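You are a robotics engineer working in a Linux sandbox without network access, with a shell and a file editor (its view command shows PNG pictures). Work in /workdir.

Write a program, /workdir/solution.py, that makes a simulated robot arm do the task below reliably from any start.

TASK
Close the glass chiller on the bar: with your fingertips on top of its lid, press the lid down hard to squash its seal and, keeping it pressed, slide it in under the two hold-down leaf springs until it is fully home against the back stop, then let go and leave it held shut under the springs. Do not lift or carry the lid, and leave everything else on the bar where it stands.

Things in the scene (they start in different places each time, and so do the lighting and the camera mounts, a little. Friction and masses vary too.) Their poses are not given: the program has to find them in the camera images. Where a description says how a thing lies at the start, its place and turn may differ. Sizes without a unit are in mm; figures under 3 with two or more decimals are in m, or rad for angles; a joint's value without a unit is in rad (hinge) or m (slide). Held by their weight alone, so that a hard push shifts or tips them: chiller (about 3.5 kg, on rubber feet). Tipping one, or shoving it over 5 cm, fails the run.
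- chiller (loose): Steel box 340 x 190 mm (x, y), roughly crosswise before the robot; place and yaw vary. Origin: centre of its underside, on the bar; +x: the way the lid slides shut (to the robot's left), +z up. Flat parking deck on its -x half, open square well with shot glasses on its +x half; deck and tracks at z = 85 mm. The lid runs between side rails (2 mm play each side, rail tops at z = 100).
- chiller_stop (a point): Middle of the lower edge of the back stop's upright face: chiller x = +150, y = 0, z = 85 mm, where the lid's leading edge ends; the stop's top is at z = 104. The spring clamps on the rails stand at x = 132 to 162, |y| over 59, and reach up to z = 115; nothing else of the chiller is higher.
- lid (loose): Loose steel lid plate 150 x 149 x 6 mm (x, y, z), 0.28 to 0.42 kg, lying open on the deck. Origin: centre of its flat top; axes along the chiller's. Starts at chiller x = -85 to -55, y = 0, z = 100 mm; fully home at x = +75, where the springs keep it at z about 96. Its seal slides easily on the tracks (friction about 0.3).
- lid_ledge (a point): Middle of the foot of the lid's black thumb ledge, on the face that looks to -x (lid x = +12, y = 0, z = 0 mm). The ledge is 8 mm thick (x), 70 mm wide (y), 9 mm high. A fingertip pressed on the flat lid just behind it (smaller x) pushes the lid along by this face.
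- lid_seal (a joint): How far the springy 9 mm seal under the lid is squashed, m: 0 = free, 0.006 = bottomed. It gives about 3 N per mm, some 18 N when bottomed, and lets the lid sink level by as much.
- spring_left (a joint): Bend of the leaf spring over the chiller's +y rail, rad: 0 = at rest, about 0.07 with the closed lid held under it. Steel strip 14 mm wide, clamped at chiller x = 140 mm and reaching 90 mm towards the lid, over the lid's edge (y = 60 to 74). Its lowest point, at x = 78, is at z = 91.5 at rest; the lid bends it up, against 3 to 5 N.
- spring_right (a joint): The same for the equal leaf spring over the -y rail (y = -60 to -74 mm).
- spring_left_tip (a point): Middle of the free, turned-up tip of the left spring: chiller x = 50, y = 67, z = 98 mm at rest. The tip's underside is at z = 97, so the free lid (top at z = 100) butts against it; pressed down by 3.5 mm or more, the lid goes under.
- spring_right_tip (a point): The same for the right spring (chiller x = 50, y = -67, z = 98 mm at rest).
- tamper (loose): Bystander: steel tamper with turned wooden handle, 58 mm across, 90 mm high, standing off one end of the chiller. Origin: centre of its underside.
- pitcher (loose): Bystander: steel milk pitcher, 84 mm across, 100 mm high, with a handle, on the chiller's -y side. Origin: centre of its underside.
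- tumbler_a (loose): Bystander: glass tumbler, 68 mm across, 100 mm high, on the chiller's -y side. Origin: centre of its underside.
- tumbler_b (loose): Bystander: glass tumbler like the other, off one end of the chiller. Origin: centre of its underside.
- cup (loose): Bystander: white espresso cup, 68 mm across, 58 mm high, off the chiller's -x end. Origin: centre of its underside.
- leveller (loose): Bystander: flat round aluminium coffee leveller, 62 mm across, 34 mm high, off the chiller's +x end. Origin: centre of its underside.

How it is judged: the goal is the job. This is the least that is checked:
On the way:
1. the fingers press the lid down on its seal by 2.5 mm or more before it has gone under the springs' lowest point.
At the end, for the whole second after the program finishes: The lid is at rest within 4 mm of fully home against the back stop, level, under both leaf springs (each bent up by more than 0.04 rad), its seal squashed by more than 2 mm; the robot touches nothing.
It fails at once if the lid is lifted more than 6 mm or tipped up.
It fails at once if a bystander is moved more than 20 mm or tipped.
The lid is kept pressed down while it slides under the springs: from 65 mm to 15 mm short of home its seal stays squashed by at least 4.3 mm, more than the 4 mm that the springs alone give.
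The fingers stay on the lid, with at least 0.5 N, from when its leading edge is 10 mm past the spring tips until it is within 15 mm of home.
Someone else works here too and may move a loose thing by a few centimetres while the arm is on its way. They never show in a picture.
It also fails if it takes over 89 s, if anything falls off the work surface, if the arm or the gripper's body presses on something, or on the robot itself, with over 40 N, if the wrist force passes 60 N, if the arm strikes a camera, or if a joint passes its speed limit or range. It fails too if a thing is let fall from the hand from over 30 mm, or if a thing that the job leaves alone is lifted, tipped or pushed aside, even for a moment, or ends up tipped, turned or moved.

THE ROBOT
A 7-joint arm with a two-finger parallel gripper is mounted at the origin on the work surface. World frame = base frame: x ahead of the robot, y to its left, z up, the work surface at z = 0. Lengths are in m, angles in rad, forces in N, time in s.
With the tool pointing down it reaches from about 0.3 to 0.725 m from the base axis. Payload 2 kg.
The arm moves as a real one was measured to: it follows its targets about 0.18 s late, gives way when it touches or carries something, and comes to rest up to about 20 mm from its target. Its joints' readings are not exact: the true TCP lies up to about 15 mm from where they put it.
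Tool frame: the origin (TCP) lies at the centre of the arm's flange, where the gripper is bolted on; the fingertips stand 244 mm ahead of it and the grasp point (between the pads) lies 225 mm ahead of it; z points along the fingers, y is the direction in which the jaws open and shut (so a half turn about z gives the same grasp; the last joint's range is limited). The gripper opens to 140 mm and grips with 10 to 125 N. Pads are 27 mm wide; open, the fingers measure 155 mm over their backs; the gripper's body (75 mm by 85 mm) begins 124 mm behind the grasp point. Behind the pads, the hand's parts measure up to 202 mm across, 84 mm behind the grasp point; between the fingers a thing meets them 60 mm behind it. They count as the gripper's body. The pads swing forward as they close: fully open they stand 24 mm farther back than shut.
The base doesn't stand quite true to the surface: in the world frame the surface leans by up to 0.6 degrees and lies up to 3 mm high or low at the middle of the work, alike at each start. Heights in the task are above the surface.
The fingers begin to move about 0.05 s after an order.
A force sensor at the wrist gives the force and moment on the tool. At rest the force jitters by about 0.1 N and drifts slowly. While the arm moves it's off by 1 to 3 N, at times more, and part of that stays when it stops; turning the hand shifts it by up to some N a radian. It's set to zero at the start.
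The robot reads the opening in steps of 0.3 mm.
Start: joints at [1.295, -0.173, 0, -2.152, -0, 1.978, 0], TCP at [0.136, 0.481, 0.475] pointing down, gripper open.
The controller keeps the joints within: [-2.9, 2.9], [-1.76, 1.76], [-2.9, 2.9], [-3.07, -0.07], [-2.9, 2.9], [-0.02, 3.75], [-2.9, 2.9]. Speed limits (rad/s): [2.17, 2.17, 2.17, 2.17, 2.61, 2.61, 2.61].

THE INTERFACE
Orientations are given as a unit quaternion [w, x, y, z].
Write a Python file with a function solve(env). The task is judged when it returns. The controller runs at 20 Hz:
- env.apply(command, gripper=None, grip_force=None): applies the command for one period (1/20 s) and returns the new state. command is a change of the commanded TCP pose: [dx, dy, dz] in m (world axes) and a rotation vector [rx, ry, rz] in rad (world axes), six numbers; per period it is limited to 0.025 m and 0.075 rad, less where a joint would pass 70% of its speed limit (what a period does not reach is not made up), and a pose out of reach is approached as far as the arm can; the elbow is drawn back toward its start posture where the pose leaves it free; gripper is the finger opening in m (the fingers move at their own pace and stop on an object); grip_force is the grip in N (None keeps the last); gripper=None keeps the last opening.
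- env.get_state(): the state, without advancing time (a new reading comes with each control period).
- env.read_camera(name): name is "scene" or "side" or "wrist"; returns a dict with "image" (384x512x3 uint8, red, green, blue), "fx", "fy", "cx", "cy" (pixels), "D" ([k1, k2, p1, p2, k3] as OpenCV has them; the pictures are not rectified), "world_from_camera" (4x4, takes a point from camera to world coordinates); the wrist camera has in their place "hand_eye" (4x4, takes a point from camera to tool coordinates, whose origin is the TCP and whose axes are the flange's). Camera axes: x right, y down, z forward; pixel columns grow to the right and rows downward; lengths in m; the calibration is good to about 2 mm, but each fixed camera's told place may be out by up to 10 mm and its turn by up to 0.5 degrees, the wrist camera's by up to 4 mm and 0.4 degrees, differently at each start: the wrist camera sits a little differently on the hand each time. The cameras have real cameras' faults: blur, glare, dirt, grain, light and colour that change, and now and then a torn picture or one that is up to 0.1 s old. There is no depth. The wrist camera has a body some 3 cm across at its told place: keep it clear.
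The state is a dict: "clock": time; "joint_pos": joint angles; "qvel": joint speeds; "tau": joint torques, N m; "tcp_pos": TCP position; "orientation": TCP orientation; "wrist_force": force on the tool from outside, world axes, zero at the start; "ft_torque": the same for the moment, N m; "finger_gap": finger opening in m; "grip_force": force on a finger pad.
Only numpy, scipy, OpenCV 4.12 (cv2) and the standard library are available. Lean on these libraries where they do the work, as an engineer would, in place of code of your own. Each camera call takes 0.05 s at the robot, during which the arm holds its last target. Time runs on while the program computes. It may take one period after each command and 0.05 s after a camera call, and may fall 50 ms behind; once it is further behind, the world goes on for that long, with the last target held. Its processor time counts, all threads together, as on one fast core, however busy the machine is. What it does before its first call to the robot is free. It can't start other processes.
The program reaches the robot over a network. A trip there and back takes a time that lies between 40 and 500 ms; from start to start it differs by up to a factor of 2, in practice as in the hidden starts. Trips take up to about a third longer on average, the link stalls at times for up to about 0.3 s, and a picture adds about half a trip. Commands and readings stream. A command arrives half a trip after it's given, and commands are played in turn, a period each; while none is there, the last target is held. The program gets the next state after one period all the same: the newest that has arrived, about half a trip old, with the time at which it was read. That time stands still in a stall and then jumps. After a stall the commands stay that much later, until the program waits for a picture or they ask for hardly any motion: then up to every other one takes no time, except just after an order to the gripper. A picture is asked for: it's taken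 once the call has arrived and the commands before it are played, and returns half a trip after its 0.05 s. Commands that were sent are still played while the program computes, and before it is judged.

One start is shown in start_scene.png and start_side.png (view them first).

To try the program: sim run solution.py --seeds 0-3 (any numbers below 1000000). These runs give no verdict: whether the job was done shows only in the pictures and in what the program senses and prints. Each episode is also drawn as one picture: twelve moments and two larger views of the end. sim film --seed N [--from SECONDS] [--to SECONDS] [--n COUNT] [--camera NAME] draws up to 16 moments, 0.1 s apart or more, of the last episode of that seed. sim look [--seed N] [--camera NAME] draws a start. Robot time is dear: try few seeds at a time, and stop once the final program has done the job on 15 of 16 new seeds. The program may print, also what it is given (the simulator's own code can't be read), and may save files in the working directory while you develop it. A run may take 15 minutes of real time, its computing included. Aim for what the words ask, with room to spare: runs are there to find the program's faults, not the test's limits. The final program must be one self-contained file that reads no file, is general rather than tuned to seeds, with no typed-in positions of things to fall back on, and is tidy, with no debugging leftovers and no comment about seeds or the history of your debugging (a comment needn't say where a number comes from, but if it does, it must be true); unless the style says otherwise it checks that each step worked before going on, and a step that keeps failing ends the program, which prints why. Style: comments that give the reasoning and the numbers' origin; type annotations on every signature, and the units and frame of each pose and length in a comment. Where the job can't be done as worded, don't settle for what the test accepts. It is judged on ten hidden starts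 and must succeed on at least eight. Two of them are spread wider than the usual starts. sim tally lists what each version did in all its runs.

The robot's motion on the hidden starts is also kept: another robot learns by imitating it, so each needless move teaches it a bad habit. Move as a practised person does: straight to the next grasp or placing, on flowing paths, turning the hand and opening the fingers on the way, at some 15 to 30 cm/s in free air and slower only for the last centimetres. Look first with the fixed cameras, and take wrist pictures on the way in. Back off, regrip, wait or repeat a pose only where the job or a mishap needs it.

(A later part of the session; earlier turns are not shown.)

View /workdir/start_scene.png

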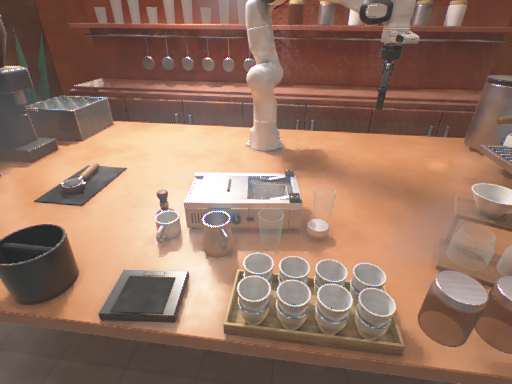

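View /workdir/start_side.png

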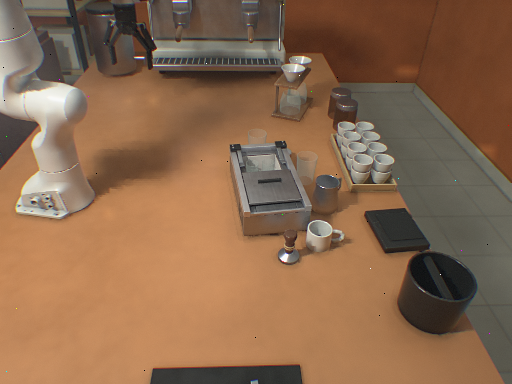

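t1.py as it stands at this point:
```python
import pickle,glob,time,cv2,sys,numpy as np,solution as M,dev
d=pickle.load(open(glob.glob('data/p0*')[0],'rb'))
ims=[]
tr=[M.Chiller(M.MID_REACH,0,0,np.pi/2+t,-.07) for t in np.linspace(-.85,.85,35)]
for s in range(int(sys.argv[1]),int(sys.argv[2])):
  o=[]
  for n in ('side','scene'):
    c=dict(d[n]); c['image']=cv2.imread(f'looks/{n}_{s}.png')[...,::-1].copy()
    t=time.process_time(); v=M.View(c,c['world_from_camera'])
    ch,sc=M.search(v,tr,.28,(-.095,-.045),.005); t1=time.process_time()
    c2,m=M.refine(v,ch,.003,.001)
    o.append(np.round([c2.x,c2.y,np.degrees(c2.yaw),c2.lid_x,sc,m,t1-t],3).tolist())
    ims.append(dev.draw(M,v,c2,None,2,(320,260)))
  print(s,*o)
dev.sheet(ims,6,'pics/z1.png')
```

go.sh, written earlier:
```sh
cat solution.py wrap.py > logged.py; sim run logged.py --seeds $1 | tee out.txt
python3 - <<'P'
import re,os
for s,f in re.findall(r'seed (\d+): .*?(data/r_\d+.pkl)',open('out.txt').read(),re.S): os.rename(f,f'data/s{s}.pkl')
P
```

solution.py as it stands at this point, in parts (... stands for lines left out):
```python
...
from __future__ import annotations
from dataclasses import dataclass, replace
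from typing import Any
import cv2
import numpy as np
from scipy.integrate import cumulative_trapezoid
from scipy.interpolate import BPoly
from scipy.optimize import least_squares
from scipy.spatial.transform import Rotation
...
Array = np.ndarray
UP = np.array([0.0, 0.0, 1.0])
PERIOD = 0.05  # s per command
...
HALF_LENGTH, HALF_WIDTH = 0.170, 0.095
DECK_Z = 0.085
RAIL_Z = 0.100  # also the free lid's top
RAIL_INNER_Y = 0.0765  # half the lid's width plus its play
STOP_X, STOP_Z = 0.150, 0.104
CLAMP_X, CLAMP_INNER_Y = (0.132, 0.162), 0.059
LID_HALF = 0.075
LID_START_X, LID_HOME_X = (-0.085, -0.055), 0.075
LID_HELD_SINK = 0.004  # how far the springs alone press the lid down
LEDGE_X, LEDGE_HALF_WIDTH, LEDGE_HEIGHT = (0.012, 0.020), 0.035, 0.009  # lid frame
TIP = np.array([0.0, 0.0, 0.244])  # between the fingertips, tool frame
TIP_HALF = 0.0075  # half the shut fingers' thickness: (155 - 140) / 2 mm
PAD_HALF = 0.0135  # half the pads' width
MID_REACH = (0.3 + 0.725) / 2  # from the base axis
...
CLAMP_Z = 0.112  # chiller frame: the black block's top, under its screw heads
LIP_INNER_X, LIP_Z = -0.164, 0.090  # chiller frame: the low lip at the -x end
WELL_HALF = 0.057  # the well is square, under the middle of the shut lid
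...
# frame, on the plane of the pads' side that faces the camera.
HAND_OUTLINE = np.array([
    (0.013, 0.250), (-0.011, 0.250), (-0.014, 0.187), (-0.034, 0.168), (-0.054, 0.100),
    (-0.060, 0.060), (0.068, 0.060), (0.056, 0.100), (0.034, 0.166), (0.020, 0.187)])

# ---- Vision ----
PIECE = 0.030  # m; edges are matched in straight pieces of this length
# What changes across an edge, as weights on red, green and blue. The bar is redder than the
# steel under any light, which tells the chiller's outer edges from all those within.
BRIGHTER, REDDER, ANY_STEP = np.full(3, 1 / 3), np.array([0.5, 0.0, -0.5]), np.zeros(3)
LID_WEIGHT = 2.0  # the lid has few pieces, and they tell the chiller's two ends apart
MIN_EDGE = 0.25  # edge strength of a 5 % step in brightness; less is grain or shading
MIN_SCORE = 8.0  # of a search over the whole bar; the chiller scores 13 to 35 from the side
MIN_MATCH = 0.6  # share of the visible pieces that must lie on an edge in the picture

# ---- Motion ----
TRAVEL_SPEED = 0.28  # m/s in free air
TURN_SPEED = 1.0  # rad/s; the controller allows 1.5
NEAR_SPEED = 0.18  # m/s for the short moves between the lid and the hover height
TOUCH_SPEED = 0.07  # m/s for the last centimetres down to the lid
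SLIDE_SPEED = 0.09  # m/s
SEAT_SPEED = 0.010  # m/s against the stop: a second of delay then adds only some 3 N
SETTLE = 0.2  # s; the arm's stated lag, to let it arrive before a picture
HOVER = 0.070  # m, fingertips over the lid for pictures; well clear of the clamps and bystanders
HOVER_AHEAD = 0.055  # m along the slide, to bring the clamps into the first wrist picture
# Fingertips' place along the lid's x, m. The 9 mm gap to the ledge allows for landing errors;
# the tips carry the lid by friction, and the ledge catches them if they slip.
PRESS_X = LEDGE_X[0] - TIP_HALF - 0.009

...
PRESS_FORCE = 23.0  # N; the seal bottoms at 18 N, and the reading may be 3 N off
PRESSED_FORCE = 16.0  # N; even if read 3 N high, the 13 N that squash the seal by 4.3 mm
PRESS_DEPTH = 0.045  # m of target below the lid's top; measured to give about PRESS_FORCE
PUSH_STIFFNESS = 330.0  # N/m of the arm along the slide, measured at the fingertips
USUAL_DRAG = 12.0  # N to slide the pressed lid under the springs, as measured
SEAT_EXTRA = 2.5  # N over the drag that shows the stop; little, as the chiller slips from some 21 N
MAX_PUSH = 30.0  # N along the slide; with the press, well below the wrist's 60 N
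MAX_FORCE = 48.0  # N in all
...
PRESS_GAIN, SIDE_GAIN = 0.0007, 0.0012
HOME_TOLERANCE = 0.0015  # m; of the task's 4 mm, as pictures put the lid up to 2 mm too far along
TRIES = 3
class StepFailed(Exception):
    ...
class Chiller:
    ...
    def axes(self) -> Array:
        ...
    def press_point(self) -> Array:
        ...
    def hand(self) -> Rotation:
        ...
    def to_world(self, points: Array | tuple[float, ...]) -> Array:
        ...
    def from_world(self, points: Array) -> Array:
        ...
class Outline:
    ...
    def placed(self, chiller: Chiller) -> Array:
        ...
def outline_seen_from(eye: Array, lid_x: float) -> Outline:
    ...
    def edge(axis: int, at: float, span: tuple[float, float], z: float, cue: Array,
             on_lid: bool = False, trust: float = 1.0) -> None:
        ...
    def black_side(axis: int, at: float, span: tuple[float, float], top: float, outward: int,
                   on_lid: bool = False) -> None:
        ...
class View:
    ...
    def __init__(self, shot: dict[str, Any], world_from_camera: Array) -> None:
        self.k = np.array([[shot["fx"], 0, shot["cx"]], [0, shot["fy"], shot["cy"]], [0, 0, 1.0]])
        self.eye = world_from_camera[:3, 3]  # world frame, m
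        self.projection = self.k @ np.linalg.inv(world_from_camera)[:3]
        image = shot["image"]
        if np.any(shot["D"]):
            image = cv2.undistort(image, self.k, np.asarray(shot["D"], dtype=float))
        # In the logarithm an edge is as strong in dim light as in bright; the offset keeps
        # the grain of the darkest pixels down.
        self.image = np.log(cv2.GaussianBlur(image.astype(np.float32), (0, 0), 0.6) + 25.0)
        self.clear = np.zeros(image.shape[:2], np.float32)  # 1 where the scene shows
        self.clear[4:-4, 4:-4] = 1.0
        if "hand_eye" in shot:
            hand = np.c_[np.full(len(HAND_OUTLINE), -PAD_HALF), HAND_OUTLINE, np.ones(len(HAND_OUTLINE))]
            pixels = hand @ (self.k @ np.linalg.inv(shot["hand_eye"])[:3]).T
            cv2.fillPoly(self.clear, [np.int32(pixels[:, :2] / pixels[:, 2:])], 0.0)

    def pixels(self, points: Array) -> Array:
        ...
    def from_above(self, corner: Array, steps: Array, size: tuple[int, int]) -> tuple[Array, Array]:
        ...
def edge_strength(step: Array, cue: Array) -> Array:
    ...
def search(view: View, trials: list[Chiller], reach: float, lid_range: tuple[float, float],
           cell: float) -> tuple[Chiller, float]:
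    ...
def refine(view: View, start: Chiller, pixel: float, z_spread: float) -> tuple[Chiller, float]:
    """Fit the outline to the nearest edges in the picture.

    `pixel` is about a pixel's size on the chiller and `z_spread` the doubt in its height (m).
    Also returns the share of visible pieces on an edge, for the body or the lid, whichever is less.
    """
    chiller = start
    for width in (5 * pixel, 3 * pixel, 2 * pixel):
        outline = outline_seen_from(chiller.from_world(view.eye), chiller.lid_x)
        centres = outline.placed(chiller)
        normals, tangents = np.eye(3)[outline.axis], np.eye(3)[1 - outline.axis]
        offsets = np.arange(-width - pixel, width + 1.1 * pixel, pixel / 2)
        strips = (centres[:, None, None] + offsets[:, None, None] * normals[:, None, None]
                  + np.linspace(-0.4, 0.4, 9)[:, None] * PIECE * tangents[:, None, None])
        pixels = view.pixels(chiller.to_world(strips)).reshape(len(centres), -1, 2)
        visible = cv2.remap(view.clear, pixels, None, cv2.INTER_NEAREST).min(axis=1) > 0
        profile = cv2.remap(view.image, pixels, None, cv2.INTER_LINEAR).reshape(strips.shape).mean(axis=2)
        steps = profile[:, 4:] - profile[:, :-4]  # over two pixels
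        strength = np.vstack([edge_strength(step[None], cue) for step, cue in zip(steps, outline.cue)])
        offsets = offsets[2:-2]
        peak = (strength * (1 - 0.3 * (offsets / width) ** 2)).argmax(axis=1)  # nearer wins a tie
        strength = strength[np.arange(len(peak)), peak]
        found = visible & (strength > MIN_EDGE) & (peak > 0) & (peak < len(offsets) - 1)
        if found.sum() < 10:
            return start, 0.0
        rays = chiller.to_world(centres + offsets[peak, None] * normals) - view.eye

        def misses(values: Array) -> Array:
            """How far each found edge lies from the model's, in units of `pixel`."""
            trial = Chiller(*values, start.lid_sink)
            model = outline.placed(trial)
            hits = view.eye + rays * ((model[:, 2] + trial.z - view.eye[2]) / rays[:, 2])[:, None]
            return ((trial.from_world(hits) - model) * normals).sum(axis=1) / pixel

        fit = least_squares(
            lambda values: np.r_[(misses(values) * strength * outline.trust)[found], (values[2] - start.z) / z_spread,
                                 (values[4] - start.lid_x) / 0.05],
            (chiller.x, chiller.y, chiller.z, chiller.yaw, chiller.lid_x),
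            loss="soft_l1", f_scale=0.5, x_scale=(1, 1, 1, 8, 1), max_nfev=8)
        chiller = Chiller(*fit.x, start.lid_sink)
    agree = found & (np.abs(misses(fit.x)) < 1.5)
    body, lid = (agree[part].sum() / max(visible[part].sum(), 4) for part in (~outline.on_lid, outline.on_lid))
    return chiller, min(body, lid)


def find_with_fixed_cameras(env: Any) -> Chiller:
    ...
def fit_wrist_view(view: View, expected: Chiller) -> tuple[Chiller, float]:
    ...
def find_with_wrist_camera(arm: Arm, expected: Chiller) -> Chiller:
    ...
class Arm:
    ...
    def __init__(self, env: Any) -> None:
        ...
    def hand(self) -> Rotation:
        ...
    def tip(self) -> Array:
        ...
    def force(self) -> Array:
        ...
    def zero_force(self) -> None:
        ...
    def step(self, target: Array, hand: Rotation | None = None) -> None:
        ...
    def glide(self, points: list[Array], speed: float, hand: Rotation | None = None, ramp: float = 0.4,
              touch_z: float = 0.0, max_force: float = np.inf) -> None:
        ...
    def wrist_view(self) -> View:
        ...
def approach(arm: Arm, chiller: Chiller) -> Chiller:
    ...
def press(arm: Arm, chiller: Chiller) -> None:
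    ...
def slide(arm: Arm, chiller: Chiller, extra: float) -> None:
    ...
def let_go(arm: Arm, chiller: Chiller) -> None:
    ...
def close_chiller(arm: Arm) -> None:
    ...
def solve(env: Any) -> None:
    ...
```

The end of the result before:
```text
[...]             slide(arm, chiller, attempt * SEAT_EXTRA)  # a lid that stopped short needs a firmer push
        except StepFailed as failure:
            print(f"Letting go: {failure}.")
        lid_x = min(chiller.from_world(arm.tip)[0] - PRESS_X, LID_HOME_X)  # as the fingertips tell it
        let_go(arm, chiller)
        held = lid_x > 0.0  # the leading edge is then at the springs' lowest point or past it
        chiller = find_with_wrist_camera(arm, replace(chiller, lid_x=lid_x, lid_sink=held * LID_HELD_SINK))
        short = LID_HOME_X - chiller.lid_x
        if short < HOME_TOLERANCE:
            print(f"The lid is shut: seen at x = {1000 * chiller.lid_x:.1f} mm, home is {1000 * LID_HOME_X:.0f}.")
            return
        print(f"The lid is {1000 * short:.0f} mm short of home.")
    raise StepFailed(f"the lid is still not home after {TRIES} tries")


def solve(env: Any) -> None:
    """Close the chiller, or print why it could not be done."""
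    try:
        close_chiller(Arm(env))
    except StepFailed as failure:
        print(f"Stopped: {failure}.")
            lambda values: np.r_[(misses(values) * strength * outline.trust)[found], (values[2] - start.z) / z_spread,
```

```bash
cd /workdir; python3 - <<'E'
s=open('solution.py').read()
def rep(a,b):
    global s
    assert s.count(a)==1,a
    s=s.replace(a,b)
rep("""        fit = least_squares(
            lambda values: np.r_[(misses(values) * strength * outline.trust)[found], (values[2] - start.z) / z_spread,
                                 (values[4] - start.lid_x) / 0.05],
            (chiller.x, chiller.y, chiller.z, chiller.yaw, chiller.lid_x),
            loss="soft_l1", f_scale=0.5, x_scale=(1, 1, 1, 8, 1), max_nfev=8)
""","""        def costs(values: Array) -> Array:
            \"\"\"The weighted misses, and weak ties that hold the height and the lid if few edges show.\"\"\"
            return np.r_[(misses(values) * strength * outline.trust)[found],
                         (values[2] - start.z) / z_spread, (values[4] - start.lid_x) / 0.05]

        # The loss is robust: some pieces catch a shadow or a glint in place of their edge.
        fit = least_squares(costs, (chiller.x, chiller.y, chiller.z, chiller.yaw, chiller.lid_x),
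                            loss="soft_l1", f_scale=0.5, x_scale=(1, 1, 1, 8, 1), max_nfev=8)
""")
rep("""# What changes across an edge, as weights on red, green and blue. The bar is redder than the
# steel under any light, which tells the chiller's outer edges from all those within.""","""# What changes across an edge, as weights on red, green and blue. The bar is redder than the
# steel, which tells the chiller's outer edges from those within.""")
rep('''        self.k = np.array([[shot''','''        k = np.array([[shot''')
s=s.replace("self.k","k")
rep("SETTLE = 0.2  # s; the arm's stated lag,","SETTLE = 0.2  # s; about the arm's stated lag,")
rep("the lid has few pieces, and they tell the chiller's two ends apart","the lid has few pieces, yet its place matters most")
open('solution.py','w').write(s)
E
md5sum solution.py; bash go.sh 100-107 | grep -v -e drawn -e data/ -e printed; python3 an.py 100 101 102 103 104 105 106 107
```

View /workdir/pics/z.png

```text
ab7cb6e1de57913c5e5ebc60fd772cd3  solution.py
seed 100: ran (15.21 s, 0.47 s of it while the program computed)
  peaks (forces smoothed over 0.04 s; joint_speed as a share of its limit): {'wrist_N': 28.47, 'joint_speed': 0.25}
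    The lid is shut: seen at x = 76.8 mm, home is 75.
seed 101: ran (15.84 s, 0.5 s of it while the program computed)
  peaks (forces smoothed over 0.04 s; joint_speed as a share of its limit): {'wrist_N': 28.0, 'joint_speed': 0.27}
    The lid is shut: seen at x = 77.1 mm, home is 75.
seed 102: ran (14.52 s, 0.72 s of it while the program computed)
  peaks (forces smoothed over 0.04 s; joint_speed as a share of its limit): {'wrist_N': 32.02, 'joint_speed': 0.21}
    The lid is shut: seen at x = 76.1 mm, home is 75.
seed 103: ran (16.28 s, 0.71 s of it while the program computed)
  peaks (forces smoothed over 0.04 s; joint_speed as a share of its limit): {'wrist_N': 26.71, 'joint_speed': 0.28}
    The lid is shut: seen at x = 76.8 mm, home is 75.
seed 104: ran (15.32 s, 0.82 s of it while the program computed)
  peaks (forces smoothed over 0.04 s; joint_speed as a share of its limit): {'wrist_N': 29.8, 'joint_speed': 0.21}
    The lid is shut: seen at x = 75.8 mm, home is 75.
seed 105: ran (15.07 s, 0.68 s of it while the program computed)
  peaks (forces smoothed over 0.04 s; joint_speed as a share of its limit): {'wrist_N': 28.64, 'joint_speed': 0.22}
    The lid is shut: seen at x = 75.1 mm, home is 75.
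seed 106: ran (15.68 s, 0.63 s of it while the program computed)
  peaks (forces smoothed over 0.04 s; joint_speed as a share of its limit): {'wrist_N': 28.6, 'joint_speed': 0.29}
    The lid is shut: seen at x = 76.7 mm, home is 75.
seed 107: ran (14.82 s, 0.92 s of it while the program computed)
  peaks (forces smoothed over 0.04 s; joint_speed as a share of its limit): {'wrist_N': 28.11, 'joint_speed': 0.23}
    The lid is shut: seen at x = 77.1 mm, home is 75.
8 run
== seed 100
  fit t=0.61 [ 576.5  -48.5   -0.3] yaw 63.9 lid -56.2 match 0.92
  fit t=5.35 [ 583.0  -48.8    0.9] yaw 63.6 lid -54.3 match 1.00
  fit t=13.52 [ 583.2  -50.4    2.6] yaw 63.6 lid 76.8 match 1.00
  land lid-x -6.8 y -0.8 z 93.2 | travel-need 2.5 | Fz 18.0..25.9 z 92.7..92.9 | push max 15.6 end 13.0 | |Fy| 7.0 | drift in letgo -2.2..0.4 | t [3.6, 2.25, 3.15, 1.65]
== seed 101
  fit t=0.48 [ 564.7  -49.4   -0.3] yaw 95.5 lid -75.6 match 0.83
  fit t=5.53 [ 570.7  -49.4   -0.3] yaw 95.3 lid -74.5 match 0.98
  fit t=14.23 [ 571.8  -49.7    3.2] yaw 95.3 lid 77.1 match 1.00
  land lid-x -5.4 y 1.9 z 94.8 | travel-need 4.3 | Fz 20.8..26.4 z 93.4..94.1 | push max 17.1 end 14.2 | |Fy| 8.6 | drift in letgo -1.6..0.4 | t [3.65, 2.1, 3.8, 1.7]
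== seed 102
  fit t=0.50 [ 490.1   79.9   -0.2] yaw 78.1 lid -68.3 match 0.78
  fit t=4.81 [ 486.5   90.6   -6.8] yaw 78.3 lid -62.3 match 0.78
  fit t=12.79 [ 487.5   90.1   -3.2] yaw 78.4 lid 76.1 match 0.95
  land lid-x -6.4 y -0.6 z 99.1 | travel-need 2.4 | Fz 22.6..30.7 z 98.9..99.0 | push max 18.0 end 13.8 | |Fy| 9.4 | drift in letgo -0.6..0.8 | t [3.1, 2.2, 3.0, 1.6]
== seed 103
  fit t=0.38 [ 557.6  -98.1    0.3] yaw 110.8 lid -62.6 match 0.92
  fit t=5.24 [ 569.8 -129.6    1.8] yaw 110.5 lid -57.7 match 0.98
  fit t=14.57 [ 569.2 -130.1    1.9] yaw 110.4 lid 76.8 match 0.83
  land lid-x -2.1 y 3.6 z 92.9 | travel-need 5.1 | Fz 19.5..24.8 z 91.5..92.6 | push max 16.9 end 14.7 | |Fy| 7.4 | drift in letgo -2.0..0.3 | t [3.75, 2.45, 4.35, 1.75]
== seed 104
  fit t=0.57 [ 553.8   67.9   -0.0] yaw 68.3 lid -76.0 match 0.93
  fit t=5.24 [ 563.2   54.3   -0.7] yaw 68.3 lid -72.4 match 0.98
  fit t=13.60 [ 563.4   53.2    2.8] yaw 68.4 lid 75.8 match 0.98
  land lid-x -7.4 y 0.9 z 94.2 | travel-need 2.7 | Fz 20.1..27.7 z 93.6..93.8 | push max 17.6 end 15.3 | |Fy| 7.4 | drift in letgo -1.1..0.3 | t [3.3, 2.3, 3.35, 1.65]
== seed 105
  fit t=0.52 [ 594.6   99.2   -0.0] yaw 90.1 lid -75.4 match 0.92
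  fit t=4.99 [ 594.8  101.8   -0.2] yaw 90.3 lid -72.4 match 0.75
  fit t=13.34 [ 595.1   98.8    2.8] yaw 90.5 lid 75.1 match 0.98
  land lid-x -5.9 y 1.4 z 94.1 | travel-need 1.5 | Fz 18.4..25.5 z 93.0..93.4 | push max 17.3 end 15.3 | |Fy| 7.9 | drift in letgo -3.2..0.2 | t [3.35, 2.15, 3.35, 1.7]
== seed 106
  fit t=0.62 [ 622.2  -47.4    0.1] yaw 87.9 lid -93.0 match 0.72
  fit t=5.59 [ 621.7  -87.2    2.8] yaw 87.7 lid -54.4 match 0.92
  fit t=14.02 [ 621.3  -88.7    4.7] yaw 87.8 lid 76.7 match 1.00
  land lid-x -3.3 y 1.1 z 92.0 | travel-need 3.9 | Fz 21.4..23.7 z 91.0..91.6 | push max 18.1 end 16.1 | |Fy| 7.3 | drift in letgo -3.9..0.2 | t [3.8, 2.1, 3.75, 1.7]
== seed 107
  fit t=0.41 [ 572.1   98.4   -0.2] yaw 103.9 lid -75.1 match 0.82
  fit t=5.22 [ 586.2  101.9   -1.7] yaw 103.7 lid -68.6 match 1.00
  fit t=13.12 [ 587.0  100.1    0.6] yaw 103.6 lid 77.1 match 0.98
  land lid-x -6.1 y 2.0 z 95.7 | travel-need 3.9 | Fz 20.9..26.6 z 94.1..95.0 | push max 16.2 end 14.2 | |Fy| 8.7 | drift in letgo -2.2..0.2 | t [3.3, 2.2, 3.3, 1.65]
```

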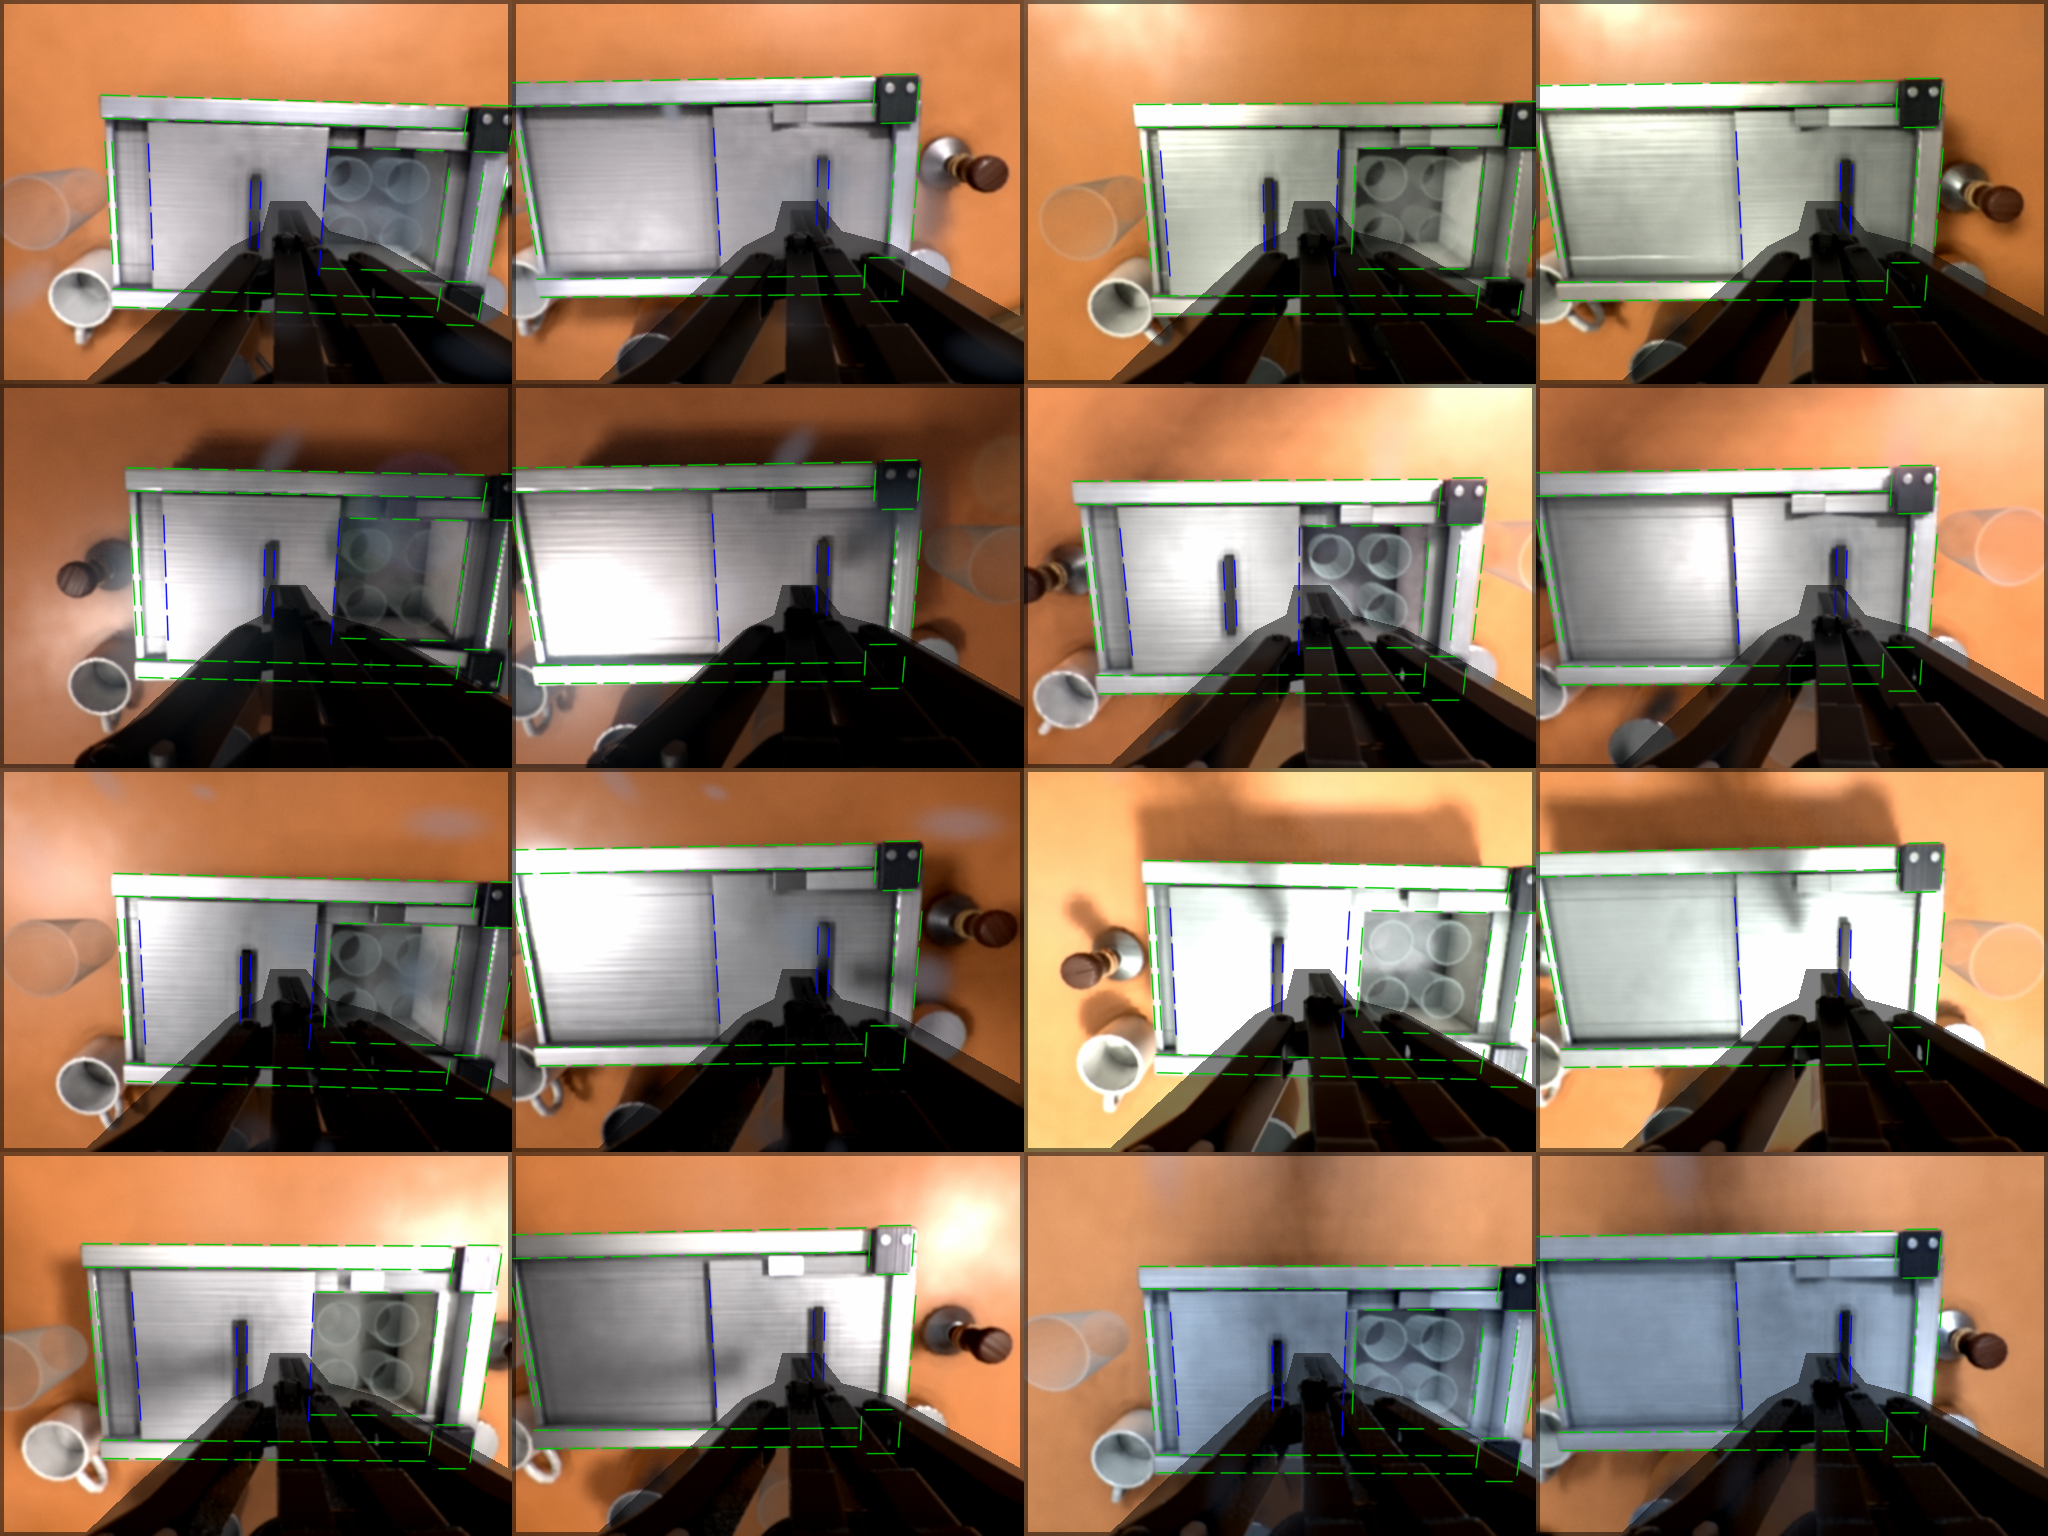

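```bash
cd /workdir; export OMP_NUM_THREADS=1; python3 - <<'E'
import pickle,cv2,numpy as np,solution as M,dev
ims=[]
for s in (106,103,102):
    L=pickle.load(open(f'data/s{s}.pkl','rb')); v=M.View(*L['pics'][0][:2])
    tr=[M.Chiller(M.MID_REACH,0,0,np.pi/2+t,-.07) for t in np.linspace(-.85,.85,35)]
    print(M.search(v,tr,.28,(-.095,-.045),.005))
    for f in L['fits'][:2]: ims.append(dev.draw(M,v,M.Chiller(*f[0]),None,4,(600,500)))
dev.sheet(ims,2,'pics/z2.png')
E
(for s in $(seq 18 49); do for c in side scene; do p=$(sim look --seed $s --camera $c | awk '{print $2}'); mv $p looks/${c}_$s.png; done; done); python3 t1.py 18 50
```

View /workdir/pics/z2.png

View /workdir/pics/film_12_103.png

```text
(Chiller(x=np.float64(0.6251072173282406), y=np.float64(-0.0506913661839015), z=0, yaw=np.float64(1.5207963267948965), lid_x=np.float64(-0.09), lid_sink=0.0), 16.130592346191406)
(Chiller(x=np.float64(0.5578979969112962), y=np.float64(-0.09520515677442026), z=0, yaw=np.float64(1.9207963267948966), lid_x=np.float64(-0.065), lid_sink=0.0), 26.37075424194336)
(Chiller(x=np.float64(0.4881975366959799), y=np.float64(0.08145176656989557), z=0, yaw=np.float64(1.3707963267948964), lid_x=np.float64(-0.07), lid_sink=0.0), 18.969478607177734)
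18 [0.471, 0.137, 69.157, -0.086, 12.575, 0.595, 1.488] [0.471, 0.13, 67.306, -0.054, 10.697, 0.535, 1.31]
19 [0.57, -0.046, 62.309, -0.059, 24.09, 0.845, 1.284] [0.576, 0.015, 67.39, -0.07, 7.758, 0.554, 1.314]
20 [0.611, 0.033, 92.201, -0.079, 23.395, 0.878, 1.438] [0.576, 0.048, 94.647, -0.074, 16.771, 0.75, 1.243]
21 [0.544, -0.072, 67.74, -0.07, 19.745, 0.77, 2.068] [0.515, -0.056, 70.103, -0.065, -2.194, 0.333, 1.832]
22 [0.61, -0.172, 99.066, -0.055, 26.389, 0.859, 1.265] [0.625, -0.088, 98.699, -0.055, 9.184, 0.25, 1.475]
23 [0.528, -0.045, 68.417, -0.067, 30.566, 0.946, 1.79] [0.547, -0.02, 63.967, -0.06, -0.114, 0.521, 1.421]
24 [0.602, -0.095, 89.99, -0.072, 24.142, 0.959, 1.392] [0.6, -0.098, 88.722, -0.068, 15.268, 0.703, 1.682]
25 [0.561, -0.095, 83.593, -0.087, 28.01, 0.932, 1.492] [0.58, -0.072, 80.87, -0.083, 9.168, 0.667, 1.261]
26 [0.636, -0.051, 104.382, -0.064, 15.863, 0.75, 1.281] [0.651, -0.003, 103.033, -0.06, 21.352, 0.718, 1.409]
27 [0.509, -0.18, 80.371, -0.05, 18.195, 0.859, 1.278] [0.524, -0.132, 77.206, -0.048, 4.443, 0.38, 1.132]
28 [0.52, 0.19, 62.827, -0.085, 25.733, 0.878, 1.448] [0.531, 0.191, 67.91, -0.082, 10.136, 0.667, 1.111]
29 [0.571, -0.087, 76.627, -0.073, 19.125, 0.77, 2.284] [0.605, -0.033, 76.514, -0.08, -2.357, 0.459, 1.754]
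30 [0.628, -0.029, 95.94, -0.066, 19.547, 0.824, 1.184] [0.673, 0.012, 95.644, -0.061, 13.457, 0.634, 0.925]
31 [0.612, -0.095, 87.545, -0.065, 14.341, 0.811, 1.363] [0.604, -0.07, 92.857, -0.062, 11.399, 0.634, 1.258]
32 [0.567, 0.083, 78.065, -0.052, 21.474, 0.859, 1.276] [0.501, 0.147, 84.498, -0.064, 21.504, 0.75, 1.198]
33 [0.634, -0.056, 74.893, -0.067, 20.822, 0.905, 1.73] [0.628, -0.042, 78.262, -0.06, 13.684, 0.667, 1.906]
34 [0.535, 0.135, 96.551, -0.073, 26.974, 0.892, 1.463] [0.476, 0.116, 99.82, -0.073, 18.688, 0.865, 1.442]
35 [0.584, 0.046, 115.188, -0.084, 25.478, 0.919, 1.864] [0.587, 0.059, 117.122, -0.081, 6.06, 0.676, 1.336]
36 [0.521, -0.088, 84.007, -0.072, 21.674, 0.824, 1.608] [0.543, -0.058, 83.692, -0.048, 3.83, 0.493, 1.267]
37 [0.551, 0.049, 99.845, -0.078, 23.178, 0.919, 1.572] [0.538, 0.058, 102.059, -0.074, 7.376, 0.716, 1.575]
38 [0.585, 0.012, 96.654, -0.059, 21.488, 0.917, 1.799] [0.561, 0.039, 99.436, -0.061, 10.522, 0.648, 1.736]
39 [0.574, 0.051, 79.99, -0.05, 12.724, 0.676, 2.324] [0.591, 0.112, 81.695, -0.067, 15.174, 0.757, 1.446]
40 [0.515, -0.023, 64.23, -0.074, 21.314, 0.797, 1.653] [0.502, 0.004, 65.873, -0.064, 6.215, 0.667, 1.536]
41 [0.58, 0.025, 110.127, -0.062, 30.633, 0.917, 2.111] [0.59, 0.046, 109.206, -0.058, 20.262, 0.667, 1.401]
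42 [0.496, -0.016, 102.372, -0.087, 25.027, 0.784, 1.838] [0.458, 0.029, 98.01, -0.086, 11.072, 0.824, 1.678]
43 [0.598, -0.259, 109.218, -0.072, 23.572, 0.824, 1.847] [0.623, -0.223, 111.02, -0.058, 0.53, 0.417, 1.816]
44 [0.562, -0.158, 116.315, -0.082, 18.509, 0.667, 1.927] [0.575, -0.139, 113.833, -0.079, 0.174, 0.446, 1.292]
45 [0.556, -0.064, 107.267, -0.072, 26.399, 0.75, 1.799] [0.579, -0.049, 106.49, -0.069, 14.479, 0.77, 1.572]
46 [0.639, -0.246, 95.008, -0.06, 25.101, 0.887, 2.086] [0.605, -0.228, 93.876, -0.094, 14.302, 0.5, 1.557]
47 [0.504, -0.039, 68.43, -0.059, 21.672, 0.958, 2.014] [0.524, -0.046, 69.476, -0.049, 14.478, 0.583, 2.26]
48 [0.546, 0.038, 99.152, -0.07, 26.009, 0.865, 1.365] [0.543, 0.077, 97.772, -0.062, 11.482, 0.507, 1.258]
49 [0.569, 0.088, 96.276, -0.068, 27.489, 0.878, 1.998] [0.546, 0.135, 93.912, -0.062, 19.831, 0.859, 1.689]
```

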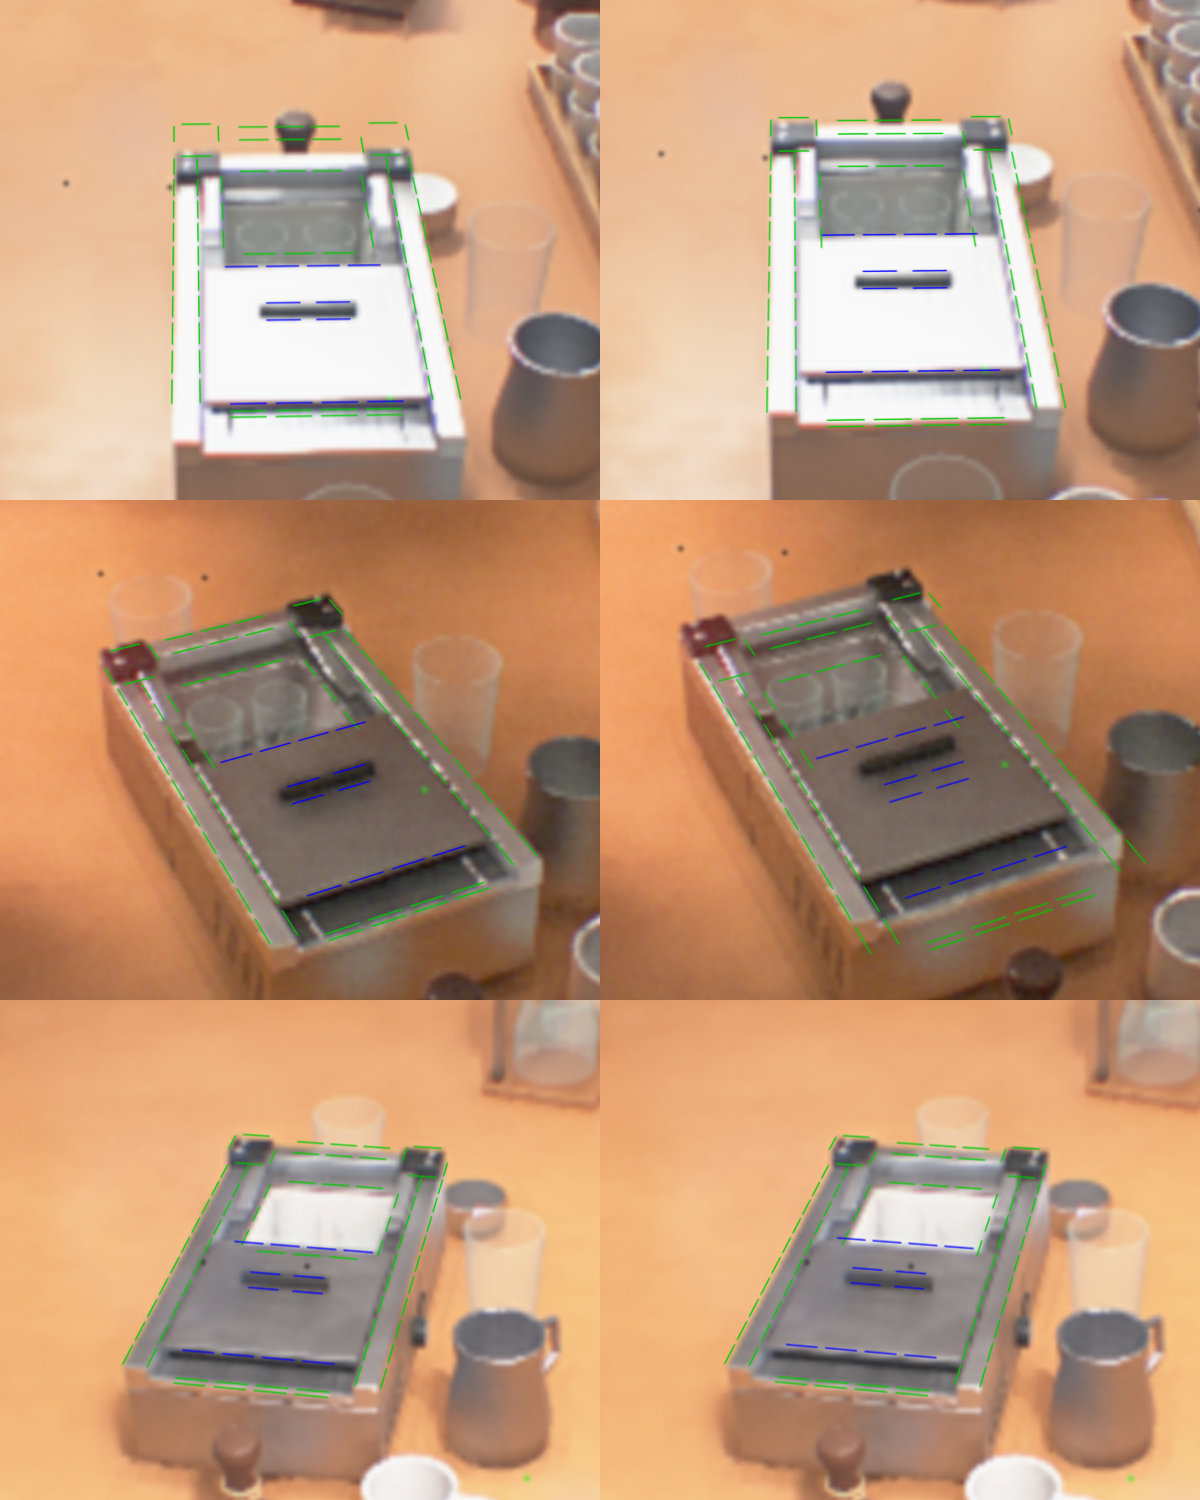

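```text
The path /workdir/pics/film_12_103.png does not exist. Please provide a valid path.
```

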